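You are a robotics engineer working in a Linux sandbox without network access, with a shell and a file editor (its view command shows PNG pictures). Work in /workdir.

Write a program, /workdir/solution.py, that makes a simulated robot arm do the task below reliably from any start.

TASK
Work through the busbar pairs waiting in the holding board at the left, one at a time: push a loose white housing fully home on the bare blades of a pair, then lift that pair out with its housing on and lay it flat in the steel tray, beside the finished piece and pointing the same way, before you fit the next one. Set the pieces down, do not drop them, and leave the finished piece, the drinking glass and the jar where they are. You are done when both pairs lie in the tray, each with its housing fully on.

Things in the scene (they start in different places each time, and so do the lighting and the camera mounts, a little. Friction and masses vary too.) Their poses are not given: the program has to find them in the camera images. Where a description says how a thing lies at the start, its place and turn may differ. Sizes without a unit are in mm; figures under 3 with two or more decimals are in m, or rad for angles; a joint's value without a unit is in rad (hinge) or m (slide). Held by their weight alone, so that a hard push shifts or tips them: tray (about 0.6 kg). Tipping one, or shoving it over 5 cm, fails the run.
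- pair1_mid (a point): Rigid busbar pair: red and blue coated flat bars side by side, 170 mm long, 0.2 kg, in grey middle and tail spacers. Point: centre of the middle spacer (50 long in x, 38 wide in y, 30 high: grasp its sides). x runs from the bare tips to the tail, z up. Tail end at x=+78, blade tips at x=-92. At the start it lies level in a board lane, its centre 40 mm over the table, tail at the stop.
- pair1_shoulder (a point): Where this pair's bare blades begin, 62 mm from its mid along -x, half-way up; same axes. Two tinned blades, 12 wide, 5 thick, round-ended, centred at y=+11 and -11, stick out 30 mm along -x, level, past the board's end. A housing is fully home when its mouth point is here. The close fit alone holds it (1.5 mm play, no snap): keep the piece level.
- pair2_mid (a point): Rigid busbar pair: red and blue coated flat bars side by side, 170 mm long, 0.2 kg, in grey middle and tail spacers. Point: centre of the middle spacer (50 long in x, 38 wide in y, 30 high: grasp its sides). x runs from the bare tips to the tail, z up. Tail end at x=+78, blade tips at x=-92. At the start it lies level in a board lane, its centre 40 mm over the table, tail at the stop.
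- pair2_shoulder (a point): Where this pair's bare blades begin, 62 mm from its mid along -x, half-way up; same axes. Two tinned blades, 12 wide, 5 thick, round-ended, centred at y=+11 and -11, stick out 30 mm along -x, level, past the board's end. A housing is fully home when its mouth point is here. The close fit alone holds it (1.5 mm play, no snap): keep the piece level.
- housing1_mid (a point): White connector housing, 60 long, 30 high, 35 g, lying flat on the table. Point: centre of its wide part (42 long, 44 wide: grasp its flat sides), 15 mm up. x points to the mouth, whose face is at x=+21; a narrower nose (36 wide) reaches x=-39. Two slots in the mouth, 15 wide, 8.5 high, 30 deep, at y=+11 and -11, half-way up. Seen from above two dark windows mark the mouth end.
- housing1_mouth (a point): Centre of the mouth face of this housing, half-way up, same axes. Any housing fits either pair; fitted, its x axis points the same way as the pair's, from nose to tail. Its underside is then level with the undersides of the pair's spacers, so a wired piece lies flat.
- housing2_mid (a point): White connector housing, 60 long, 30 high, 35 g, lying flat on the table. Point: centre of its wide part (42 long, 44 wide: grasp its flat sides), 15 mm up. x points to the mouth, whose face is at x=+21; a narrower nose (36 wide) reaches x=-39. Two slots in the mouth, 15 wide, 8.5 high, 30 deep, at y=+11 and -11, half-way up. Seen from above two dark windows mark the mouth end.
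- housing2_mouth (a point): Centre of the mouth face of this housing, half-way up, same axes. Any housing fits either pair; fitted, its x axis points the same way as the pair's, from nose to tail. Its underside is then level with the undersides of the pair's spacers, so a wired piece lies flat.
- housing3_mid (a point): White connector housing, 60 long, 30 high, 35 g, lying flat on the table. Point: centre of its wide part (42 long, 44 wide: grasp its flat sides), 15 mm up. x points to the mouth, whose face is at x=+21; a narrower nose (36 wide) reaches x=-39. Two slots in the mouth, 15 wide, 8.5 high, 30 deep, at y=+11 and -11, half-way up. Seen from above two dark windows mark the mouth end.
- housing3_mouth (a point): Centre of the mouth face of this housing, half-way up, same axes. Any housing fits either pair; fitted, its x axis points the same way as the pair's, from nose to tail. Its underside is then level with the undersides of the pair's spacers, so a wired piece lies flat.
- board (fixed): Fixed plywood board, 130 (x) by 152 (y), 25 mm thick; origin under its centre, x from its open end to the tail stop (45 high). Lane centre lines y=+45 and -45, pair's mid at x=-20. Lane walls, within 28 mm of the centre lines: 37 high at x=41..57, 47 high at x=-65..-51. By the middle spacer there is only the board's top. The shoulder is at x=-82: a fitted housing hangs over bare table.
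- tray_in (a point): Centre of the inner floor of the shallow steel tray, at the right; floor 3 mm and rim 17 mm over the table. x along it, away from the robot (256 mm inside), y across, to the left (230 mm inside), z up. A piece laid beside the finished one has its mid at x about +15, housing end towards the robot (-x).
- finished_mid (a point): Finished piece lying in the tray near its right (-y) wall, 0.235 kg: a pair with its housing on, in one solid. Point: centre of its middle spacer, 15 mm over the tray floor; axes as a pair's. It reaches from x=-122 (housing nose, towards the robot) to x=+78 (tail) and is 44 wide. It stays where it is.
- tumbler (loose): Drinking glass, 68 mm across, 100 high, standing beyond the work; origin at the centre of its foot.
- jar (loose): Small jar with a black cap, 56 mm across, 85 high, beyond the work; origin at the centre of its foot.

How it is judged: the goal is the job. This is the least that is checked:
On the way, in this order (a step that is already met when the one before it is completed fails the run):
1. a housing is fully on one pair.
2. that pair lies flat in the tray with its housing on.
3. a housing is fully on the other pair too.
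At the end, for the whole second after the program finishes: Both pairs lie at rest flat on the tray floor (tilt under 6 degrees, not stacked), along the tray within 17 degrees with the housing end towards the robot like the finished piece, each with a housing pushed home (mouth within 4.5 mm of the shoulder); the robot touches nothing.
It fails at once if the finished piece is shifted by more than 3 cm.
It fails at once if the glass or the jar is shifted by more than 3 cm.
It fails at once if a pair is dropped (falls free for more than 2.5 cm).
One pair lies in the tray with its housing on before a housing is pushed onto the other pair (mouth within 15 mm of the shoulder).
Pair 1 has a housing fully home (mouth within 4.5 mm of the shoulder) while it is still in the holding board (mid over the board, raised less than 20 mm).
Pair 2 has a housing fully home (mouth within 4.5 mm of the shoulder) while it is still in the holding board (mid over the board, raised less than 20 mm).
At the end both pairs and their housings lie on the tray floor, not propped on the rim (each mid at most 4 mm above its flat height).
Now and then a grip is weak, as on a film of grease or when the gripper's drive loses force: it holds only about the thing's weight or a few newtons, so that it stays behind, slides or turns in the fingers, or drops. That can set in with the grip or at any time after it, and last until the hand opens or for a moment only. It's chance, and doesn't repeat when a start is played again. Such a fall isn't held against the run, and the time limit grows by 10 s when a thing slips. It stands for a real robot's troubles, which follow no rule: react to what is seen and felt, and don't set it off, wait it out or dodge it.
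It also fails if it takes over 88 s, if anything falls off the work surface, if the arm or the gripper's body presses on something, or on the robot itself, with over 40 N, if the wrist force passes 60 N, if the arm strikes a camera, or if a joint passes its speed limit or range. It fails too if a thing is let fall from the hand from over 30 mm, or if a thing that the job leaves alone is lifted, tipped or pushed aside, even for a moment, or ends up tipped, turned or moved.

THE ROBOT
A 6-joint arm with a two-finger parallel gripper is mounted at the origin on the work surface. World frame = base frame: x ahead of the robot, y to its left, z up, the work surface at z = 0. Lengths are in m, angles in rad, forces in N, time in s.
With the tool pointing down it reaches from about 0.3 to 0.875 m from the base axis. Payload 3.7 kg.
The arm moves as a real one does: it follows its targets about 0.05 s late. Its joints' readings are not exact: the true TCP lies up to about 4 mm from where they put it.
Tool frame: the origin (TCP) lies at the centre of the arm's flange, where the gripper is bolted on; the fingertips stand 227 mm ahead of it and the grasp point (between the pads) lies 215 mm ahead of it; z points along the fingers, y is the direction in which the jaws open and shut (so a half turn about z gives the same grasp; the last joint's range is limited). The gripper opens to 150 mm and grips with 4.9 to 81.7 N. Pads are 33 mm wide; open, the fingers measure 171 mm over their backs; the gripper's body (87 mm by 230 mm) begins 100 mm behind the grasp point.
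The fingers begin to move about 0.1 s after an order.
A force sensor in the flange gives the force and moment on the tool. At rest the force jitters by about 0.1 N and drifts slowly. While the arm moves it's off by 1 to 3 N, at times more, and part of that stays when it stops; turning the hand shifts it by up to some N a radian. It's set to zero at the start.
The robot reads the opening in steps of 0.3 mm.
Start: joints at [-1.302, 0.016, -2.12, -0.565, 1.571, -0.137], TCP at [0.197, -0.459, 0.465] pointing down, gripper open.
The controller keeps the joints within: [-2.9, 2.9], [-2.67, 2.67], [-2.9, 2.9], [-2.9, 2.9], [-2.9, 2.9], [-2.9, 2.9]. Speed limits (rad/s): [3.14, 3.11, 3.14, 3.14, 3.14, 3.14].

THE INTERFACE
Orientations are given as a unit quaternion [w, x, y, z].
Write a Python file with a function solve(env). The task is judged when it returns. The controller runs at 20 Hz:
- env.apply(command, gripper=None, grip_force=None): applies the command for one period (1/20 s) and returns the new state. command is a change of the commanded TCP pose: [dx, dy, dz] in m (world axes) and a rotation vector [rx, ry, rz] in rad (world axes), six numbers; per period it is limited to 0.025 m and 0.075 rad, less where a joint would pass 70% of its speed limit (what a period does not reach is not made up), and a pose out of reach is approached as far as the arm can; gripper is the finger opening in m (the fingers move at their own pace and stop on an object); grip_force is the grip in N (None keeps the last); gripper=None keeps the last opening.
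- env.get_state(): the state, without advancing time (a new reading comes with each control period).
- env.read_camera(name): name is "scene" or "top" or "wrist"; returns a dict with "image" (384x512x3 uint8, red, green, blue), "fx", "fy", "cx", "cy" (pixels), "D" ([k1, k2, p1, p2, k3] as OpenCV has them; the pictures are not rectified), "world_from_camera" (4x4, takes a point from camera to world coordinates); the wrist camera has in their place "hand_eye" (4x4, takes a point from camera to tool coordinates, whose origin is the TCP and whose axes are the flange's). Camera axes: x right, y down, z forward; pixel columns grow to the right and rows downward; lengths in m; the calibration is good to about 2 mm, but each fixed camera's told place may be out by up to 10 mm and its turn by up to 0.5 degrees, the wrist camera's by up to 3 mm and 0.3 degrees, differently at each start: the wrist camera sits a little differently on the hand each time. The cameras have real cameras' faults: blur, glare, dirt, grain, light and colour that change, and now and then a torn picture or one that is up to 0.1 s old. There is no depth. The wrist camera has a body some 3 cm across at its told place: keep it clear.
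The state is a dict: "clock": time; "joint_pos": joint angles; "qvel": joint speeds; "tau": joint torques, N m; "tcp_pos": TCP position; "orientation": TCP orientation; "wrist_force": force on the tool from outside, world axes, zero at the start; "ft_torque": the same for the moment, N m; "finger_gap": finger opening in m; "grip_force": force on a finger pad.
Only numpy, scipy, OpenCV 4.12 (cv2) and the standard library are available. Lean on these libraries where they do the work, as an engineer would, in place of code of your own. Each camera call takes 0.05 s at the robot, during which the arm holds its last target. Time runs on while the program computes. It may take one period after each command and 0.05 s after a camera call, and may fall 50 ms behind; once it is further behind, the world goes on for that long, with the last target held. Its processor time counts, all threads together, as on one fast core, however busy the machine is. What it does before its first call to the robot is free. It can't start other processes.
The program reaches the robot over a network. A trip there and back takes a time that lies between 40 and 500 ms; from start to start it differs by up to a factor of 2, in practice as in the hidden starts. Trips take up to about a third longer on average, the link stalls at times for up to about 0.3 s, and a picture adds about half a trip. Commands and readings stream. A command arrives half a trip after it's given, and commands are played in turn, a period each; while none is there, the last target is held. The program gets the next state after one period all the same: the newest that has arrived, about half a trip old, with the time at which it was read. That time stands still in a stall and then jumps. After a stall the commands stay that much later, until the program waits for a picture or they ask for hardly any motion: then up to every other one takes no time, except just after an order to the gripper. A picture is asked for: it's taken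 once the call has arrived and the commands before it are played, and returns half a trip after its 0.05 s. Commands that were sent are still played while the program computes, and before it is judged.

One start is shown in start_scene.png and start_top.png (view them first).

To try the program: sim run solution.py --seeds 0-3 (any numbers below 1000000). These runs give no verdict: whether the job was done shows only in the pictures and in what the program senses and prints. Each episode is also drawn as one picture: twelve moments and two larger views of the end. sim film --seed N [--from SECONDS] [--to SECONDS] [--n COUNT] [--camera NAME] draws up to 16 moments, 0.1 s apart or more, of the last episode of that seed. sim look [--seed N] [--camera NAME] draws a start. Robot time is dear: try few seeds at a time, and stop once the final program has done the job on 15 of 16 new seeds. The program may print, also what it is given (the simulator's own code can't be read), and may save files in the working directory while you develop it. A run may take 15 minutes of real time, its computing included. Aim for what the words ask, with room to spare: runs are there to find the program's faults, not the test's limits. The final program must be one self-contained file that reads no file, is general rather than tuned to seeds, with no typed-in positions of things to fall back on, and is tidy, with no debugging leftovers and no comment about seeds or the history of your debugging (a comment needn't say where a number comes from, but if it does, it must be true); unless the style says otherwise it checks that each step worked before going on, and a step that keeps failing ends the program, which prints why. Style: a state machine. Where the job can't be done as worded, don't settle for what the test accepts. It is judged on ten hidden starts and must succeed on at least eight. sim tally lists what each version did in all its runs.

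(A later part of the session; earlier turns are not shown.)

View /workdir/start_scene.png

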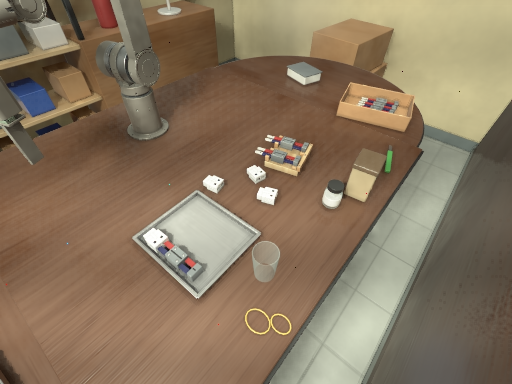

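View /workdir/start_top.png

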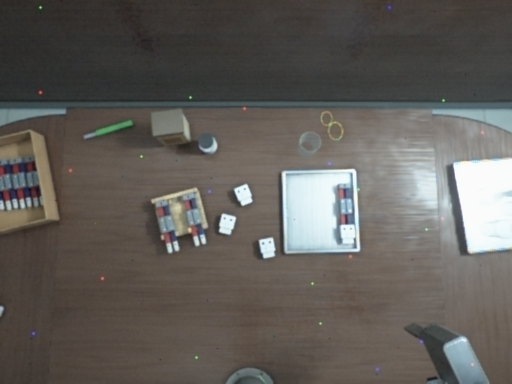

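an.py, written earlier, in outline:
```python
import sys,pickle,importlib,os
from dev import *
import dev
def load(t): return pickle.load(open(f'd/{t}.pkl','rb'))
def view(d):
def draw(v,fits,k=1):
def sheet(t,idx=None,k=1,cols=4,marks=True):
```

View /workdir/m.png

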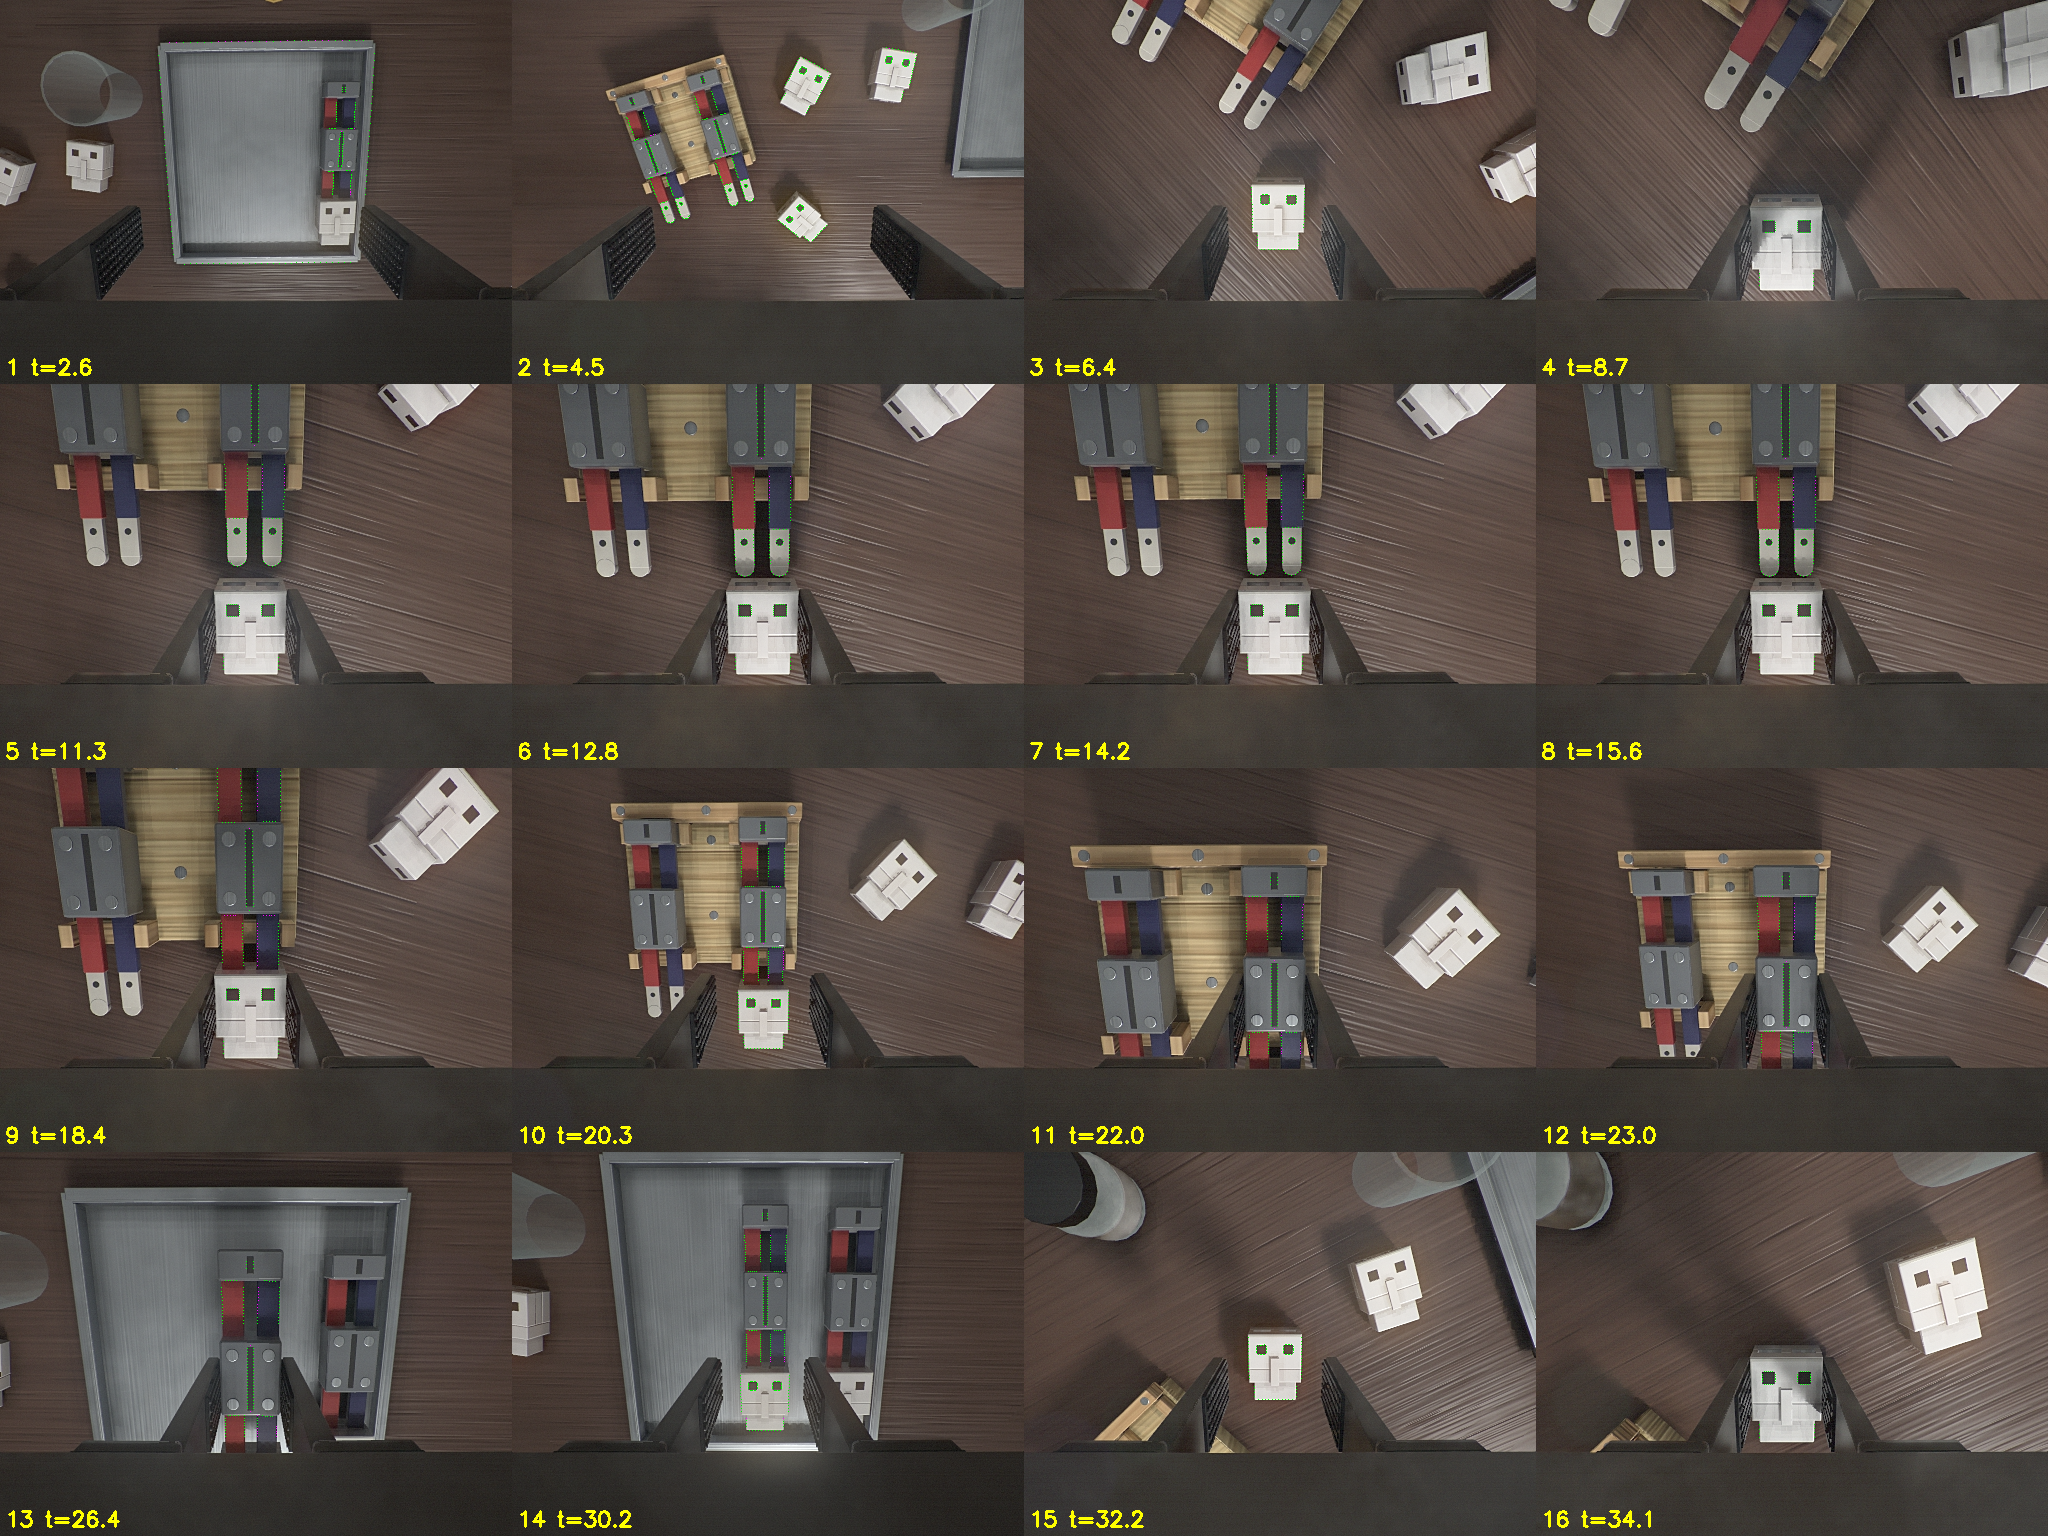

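```bash
cd /workdir; cat > t3.py <<'E'
from an import *
import collections
L=load('017b6')
for i,name,g,T,sup in L['fits']:
    if name!='PAIR' or i<10: continue
    v=view(L['views'][i]); f=v.fit(PAIR,level(T,T[2,3]),tilt_play=1e-4); f2=v.fit(PAIR,level(T),tilt_play=10*DEG)
    P,F,N,W=v._find_edges(PAIR,f.pose,2)
    m=np.sum((F-v.project(transform(f.pose,P)))*N,1)*(inv(v.camera)@f.pose)[2,3]/.314
    d=collections.defaultdict(list)
    for p,k in zip(P*1e3,m):
        a=round(abs(p[1]),1)
        key=('y',a*np.sign(p[1]),'r' if p[0]>26 else 'f') if a in (2,4.5,17.5) else ('x',round(p[0],1),'R' if p[1]>3 else 'B' if p[1]<-3 else '')
        d[key].append(k)
    print(i,fmt(f.pose),fmt(f2.pose),'\n   ',' '.join(f'{k[0]}{k[1]}{k[2]}:{np.median(a):.2f}' for k,a in sorted(d.items()) if len(a)>1))
v=view(L['views'][1]);p=v.locate(PAIR,pose(.67,-.379,.018),.02,.1);h=v.fit(HOUSING,p.pose@shift(-83),1e-5);print('finished',fmt(inv(p.pose)@h.pose))
I=[cv2.resize(L['views'][i]['image'][70:300,190:320,::-1],None,fx=4,fy=4,interpolation=cv2.INTER_CUBIC) for i in (10,11,13,14)]
cv2.imwrite('m.png',np.hstack(I))
E
python3 t3.py; python3 -c "
from an import *
trace('017b6',27.4,29)"
```

View /workdir/m.png

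```text
10 (575.4 146.1 43.1 | 15.76 -0.00 -0.00) (576.2 146.2 45.3 | 15.74 -0.25 -0.80) 
    x-25.0B:-0.42 x-25.0R:-0.29 x25.0B:0.18 x25.0R:-0.49 y-17.5f:0.86 y-17.5r:0.46 y-4.5f:0.56 y-4.5r:0.45 y-2.0f:-0.33 y-2.0r:-0.21 y2.0f:-0.24 y2.0r:-0.04 y4.5f:0.32 y4.5r:0.40 y17.5f:0.13 y17.5r:0.18
11 (575.2 146.3 41.9 | 15.76 -0.00 -0.00) (576.2 146.4 43.0 | 15.66 -3.06 -0.43) 
    x-25.0B:-0.22 x-25.0R:-0.46 x60.0B:-0.07 x60.0R:0.13 y-17.5f:0.59 y-17.5r:0.51 y-4.5f:0.61 y-4.5r:0.53 y-2.0f:-0.02 y-2.0r:0.03 y2.0f:0.02 y2.0r:-0.14 y4.5f:0.37 y4.5r:0.36 y17.5f:0.10 y17.5r:0.24
12 (574.4 145.8 83.1 | 15.70 -0.00 -0.00) (575.2 146.0 82.3 | 15.61 -2.72 -0.15) 
    x-25.0B:-1.04 x-25.0R:-1.24 x60.0B:-0.09 x60.0R:0.08 y-17.5f:0.31 y-17.5r:0.21 y-4.5f:0.50 y-4.5r:0.64 y-2.0f:-0.02 y-2.0r:-0.07 y2.0f:0.03 y2.0r:-0.08 y4.5f:0.37 y4.5r:0.34 y17.5f:0.06 y17.5r:0.11
13 (670.6 -303.6 60.3 | 0.70 -0.00 0.00) (671.6 -303.7 62.0 | 0.61 -2.96 -0.51) 
    x-25.0B:0.09 x-25.0R:-0.18 x60.0B:-0.05 x60.0R:0.08 y-17.5f:0.79 y-17.5r:0.42 y-4.5f:0.29 y-4.5r:0.43 y-2.0f:-0.02 y-2.0r:0.06 y2.0f:-0.00 y2.0r:-0.09 y4.5f:0.37 y4.5r:0.37 y17.5f:0.20 y17.5r:0.31
14 (671.0 -304.7 20.1 | 0.82 -0.00 -0.00) (672.0 -304.8 22.2 | 0.77 -1.70 -0.61) 
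    x-25.0B:-0.47 x-25.0R:-0.36 x25.0B:0.23 x25.0R:-0.20 y-17.5f:0.30 y-17.5r:0.36 y-4.5f:0.27 y-4.5r:0.57 y-2.0f:-0.02 y-2.0r:0.04 y2.0f:0.03 y2.0r:-0.03 y4.5f:0.34 y4.5r:0.44 y17.5f:0.28 y17.5r:0.27
20 (550.0 232.7 43.6 | 15.72 -0.00 -0.00) (549.9 232.6 43.8 | 15.72 0.59 -0.86) 
    x-25.0B:-0.68 x-25.0R:-0.77 x25.0B:0.03 x25.0R:-0.13 y-17.5f:0.35 y-17.5r:0.14 y-4.5f:0.29 y-4.5r:0.39 y-2.0f:-0.16 y2.0f:0.01 y4.5f:0.39 y4.5r:0.32 y17.5f:0.01 y17.5r:0.10
21 (550.9 233.0 44.3 | 15.73 -0.00 0.00) (551.2 233.1 44.2 | 15.72 -1.63 0.10) 
    x-25.0B:-0.15 x-25.0R:-0.30 x25.0B:0.11 x25.0R:-0.35 y-17.5f:0.68 y-17.5r:0.13 y-4.5f:0.46 y-4.5r:0.33 y-2.0f:-0.05 y-2.0r:-0.00 y2.0f:-0.06 y2.0r:0.09 y4.5f:0.42 y4.5r:0.38 y17.5f:0.22 y17.5r:0.24
22 (550.6 232.8 43.9 | 15.89 -0.00 -0.00) (551.3 233.1 42.6 | 15.81 -2.66 -0.08) 
    x-25.0B:-1.21 x-25.0R:-1.31 x60.0B:0.00 x60.0R:0.05 y-17.5f:0.63 y-17.5r:0.13 y-4.5f:0.51 y-4.5r:0.37 y-2.0f:0.03 y-2.0r:-0.08 y2.0f:0.05 y2.0r:0.02 y4.5f:0.51 y4.5r:0.47 y17.5f:0.09 y17.5r:0.10
23 (549.2 232.4 83.0 | 15.89 -0.00 -0.00) (549.9 232.5 81.9 | 15.84 -2.25 -0.14) 
    x-25.0B:-0.98 x-25.0R:-1.17 x60.0B:-0.05 x60.0R:0.05 y-17.5f:0.16 y-17.5r:0.14 y-4.5f:0.44 y-4.5r:0.38 y-2.0f:0.04 y-2.0r:-0.08 y2.0f:0.05 y2.0r:0.02 y4.5f:0.49 y4.5r:0.49 y17.5f:0.11 y17.5r:0.08
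24 (668.5 -230.1 60.9 | 0.78 -0.00 0.00) (669.4 -230.2 62.3 | 0.69 -2.96 -0.45) 
    x-25.0B:0.04 x-25.0R:-0.30 x60.0B:0.03 x60.0R:0.10 y-17.5f:0.49 y-17.5r:0.38 y-4.5f:0.07 y-4.5r:0.26 y-2.0f:0.08 y-2.0r:0.05 y2.0f:0.07 y2.0r:0.00 y4.5f:0.38 y4.5r:0.57 y17.5f:0.28 y17.5r:0.28
25 (671.0 -230.4 21.3 | 0.73 -0.00 -0.00) (671.6 -230.5 22.1 | 0.66 -2.40 -0.60) 
    x-25.0B:0.03 x-25.0R:-0.17 x25.0B:-0.02 x25.0R:-0.20 y-17.5f:0.15 y-17.5r:0.24 y-4.5f:0.18 y-4.5r:0.28 y-2.0f:0.03 y-2.0r:0.01 y2.0f:0.09 y2.0r:0.01 y4.5f:0.42 y4.5r:0.55 y17.5f:0.30 y17.5r:0.19
finished (-83.2 0.1 0.0 | -0.48 0.02 0.00)
27.43 [ 664.15 -303.56   29.52] err [ 0.75 -0.11  1.17] [-0.06 -0.1  -0.  ] trim [-0.2  -0.03 -0.33] F [ 2.19  6.3  -2.85] M [ 0.05 -0.01  0.12] 37.8 50.0 
27.48 [ 664.15 -303.56   29.52] err [ 0.76 -0.1   1.18] [-0.06 -0.1  -0.  ] trim [-0.2  -0.03 -0.33] F [ 1.98  6.29 -3.  ] M [ 0.05 -0.01  0.11] 37.8 50.0 
27.52 [ 664.15 -303.56   29.52] err [ 0.78 -0.11  1.2 ] [-0.06 -0.1  -0.  ] trim [-0.2  -0.03 -0.33] F [ 1.76  6.1  -3.07] M [ 0.03 -0.02  0.11] 37.8 50.0 
27.57 [ 664.15 -303.56   29.52] err [ 0.76 -0.1   1.17] [-0.06 -0.1   0.01] trim [-0.2  -0.03 -0.33] F [ 2.06  6.2  -3.05] M [ 0.05 -0.01  0.11] 37.8 50.0 
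27.62 [ 664.15 -303.56   29.52] err [ 0.76 -0.1   1.18] [-0.06 -0.1   0.02] trim [-0.81  0.05 -1.26] F [ 1.96  6.11 -3.04] M [ 0.05 -0.02  0.1 ] 37.8 50.0 
27.68 [ 664.15 -303.56   29.52] err [ 0.77 -0.1   1.18] [-0.06 -0.1   0.02] trim [-0.81  0.05 -1.26] F [ 2.06  6.01 -3.08] M [ 0.05 -0.01  0.12] 37.8 50.0 
27.73 [ 664.15 -303.56   29.52] err [ 0.75 -0.1   1.1 ] [-0.06 -0.09  0.03] trim [-0.81  0.05 -1.26] F [ 1.97  6.31 -2.99] M [ 0.05 -0.01  0.11] 37.8 50.0 
27.77 [ 664.15 -303.56   29.52] err [ 0.67 -0.06  0.92] [-0.05 -0.08  0.04] trim [-0.81  0.05 -1.26] F [ 1.91  6.2  -2.65] M [ 0.05 -0.01  0.11] 37.8 50.0 
27.82 [ 664.15 -303.56   29.52] err [0.57 0.   0.73] [-0.04 -0.06  0.04] trim [-1.34  0.1  -2.  ] F [ 1.88  6.27 -2.4 ] M [ 0.04 -0.02  0.11] 37.8 50.0 
27.88 [ 664.15 -303.56   29.52] err [0.41 0.02 0.49] [-0.03 -0.05  0.03] trim [-1.34  0.1  -2.  ] F [ 2.22  6.42 -2.79] M [ 0.06 -0.04  0.11] 37.8 50.0 
27.93 [ 664.15 -303.56   29.52] err [-0.01  0.02 -0.1 ] [0.   0.   0.02] trim [-1.34  0.1  -2.  ] F [ 1.92  6.28 -2.65] M [ 0.04 -0.01  0.11] 37.8 50.0 
27.98 [ 664.15 -303.56   29.52] err [-0.45  0.01 -0.69] [ 0.04  0.05 -0.  ] trim [-1.34  0.1  -2.  ] F [ 1.98  6.28 -2.61] M [ 0.06 -0.02  0.12] 37.8 50.0 
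28.02 [ 664.15 -303.56   29.52] err [-0.68  0.   -1.03] [ 0.05  0.08 -0.01] trim [-1.34  0.1  -2.  ] F [ 2.43  6.19 -2.5 ] M [ 0.05 -0.02  0.11] 37.8 50.0 
28.07 [ 664.15 -303.56   29.27] err [-0.77 -0.05 -0.9 ] [ 0.06  0.09 -0.02] trim [-1.25  0.1  -2.  ] F [ 2.77  5.87 -2.41] M [ 0.04 -0.03  0.11] 37.8 50.0 
28.12 [ 664.15 -303.56   28.77] err [-0.79 -0.08 -0.44] [ 0.06  0.09 -0.02] trim [-1.15  0.11 -2.  ] F [ 2.79  5.84 -2.24] M [ 0.04 -0.03  0.11] 37.8 50.0 
28.18 [ 664.15 -303.56   28.02] err [-0.81 -0.08  0.09] [ 0.06  0.1  -0.02] trim [-1.04  0.12 -2.  ] F [ 2.72  5.92 -2.47] M [ 0.05 -0.02  0.11] 37.8 50.0 
28.23 [ 664.15 -303.56   27.27] err [-0.7  -0.14  0.42] [ 0.05  0.08 -0.02] trim [-0.94  0.13 -2.  ] F [ 3.12  5.83 -2.52] M [ 0.05 -0.02  0.11] 37.8 50.0 
28.27 [ 664.15 -303.56   26.52] err [-0.59 -0.2   0.48] [ 0.04  0.06 -0.02] trim [-0.84  0.15 -2.  ] F [ 2.68  5.16 -2.26] M [ 0.04 -0.04  0.1 ] 37.8 50.0 
28.32 [ 664.15 -303.56   25.77] err [-0.56 -0.23  0.32] [ 0.04  0.06 -0.02] trim [-0.76  0.18 -2.  ] F [ 2.95  5.38 -2.48] M [ 0.04 -0.04  0.1 ] 37.8 50.0 
28.38 [ 664.15 -303.56   25.02] err [-0.53 -0.24  0.14] [ 0.04  0.06 -0.02] trim [-0.69  0.21 -2.  ] F [ 2.79  5.17 -2.04] M [ 0.04 -0.    0.1 ] 37.8 50.0 
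28.43 [ 664.15 -303.56   24.27] err [-0.48 -0.27  0.07] [ 0.03  0.05 -0.02] trim [-0.62  0.24 -2.  ] F [ 2.16  4.88 -1.82] M [ 0.04 -0.    0.09] 37.8 50.0 
28.48 [ 664.15 -303.56   23.52] err [-0.18 -0.46  0.44] [-0.   -0.01 -0.02] trim [-0.56  0.28 -2.  ] F [-1.3   8.21 11.94] M [0.65 1.01 0.09] 37.8 50.0 
28.52 [ 664.15 -303.56   23.52] err [ 0.23 -0.72  0.44] [-0.06 -0.09 -0.02] trim [-0.56  0.28 -2.  ] F [-1.21  7.43  9.41] M [0.39 0.99 0.07] 37.8 50.0 {'gripper': 0.056, 'grip_force': None}
28.57 [ 664.15 -303.56   23.52] err [ 0.54 -0.91  0.43] [-0.1  -0.16 -0.02] trim [-0.56  0.28 -2.  ] F [-2.49  7.69 12.46] M [0.56 1.38 0.07] 37.8 50.0 
28.62 [ 664.15 -303.56   23.52] err [ 0.59 -0.94  0.44] [-0.1  -0.17 -0.02] trim [-0.56  0.28 -2.  ] F [-2.21  7.61 10.98] M [0.52 1.32 0.08] 37.8 50.0 
28.68 [ 664.15 -303.56   23.52] err [ 0.43 -0.83  0.07] [-0.08 -0.14 -0.02] trim [-0.56  0.28 -2.  ] F [ 2.38  5.51 -0.59] M [ 0.05 -0.02  0.11] 40.6 0.0 
28.73 [ 664.15 -303.56   23.52] err [ 0.29 -0.73 -0.38] [-0.06 -0.11 -0.02] trim [-0.56  0.28 -2.  ] F [ 1.89  5.93 -0.69] M [ 0.05 -0.01  0.1 ] 47.6 0.0 
28.77 [ 664.15 -303.56   23.52] err [ 0.2  -0.67 -0.72] [-0.05 -0.09 -0.02] trim [-0.56  0.28 -2.  ] F [ 2.41  5.47 -0.42] M [ 0.05 -0.02  0.1 ] 53.1 0.0 
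28.82 [ 664.15 -303.56   23.52] err [ 0.13 -0.65 -0.93] [-0.04 -0.07 -0.03] trim [-0.56  0.28 -2.  ] F [ 2.47  5.72 -0.31] M [ 0.06 -0.01  0.11] 54.9 0.0 
28.88 [ 664.15 -303.56   23.52] err [ 0.12 -0.63 -1.  ] [-0.04 -0.07 -0.03] trim [-0.56  0.28 -2.  ] F [ 2.42  5.8  -0.25] M [ 0.05 -0.02  0.11] 55.5 0.0 
28.93 [ 664.15 -303.56   23.52] err [ 0.04 -0.59 -1.07] [-0.03 -0.05 -0.03] trim [-0.56  0.28 -2.  ] F [ 2.45  5.92 -0.36] M [ 0.05 -0.01  0.11] 55.8 0.0 
28.98 [ 664.15 -303.56   23.52] err [-0.03 -0.54 -1.14] [-0.02 -0.04 -0.03] trim [-0.56  0.28 -2.  ] F [ 2.7   5.94 -0.21] M [ 0.05 -0.    0.11] 55.8 0.0
```

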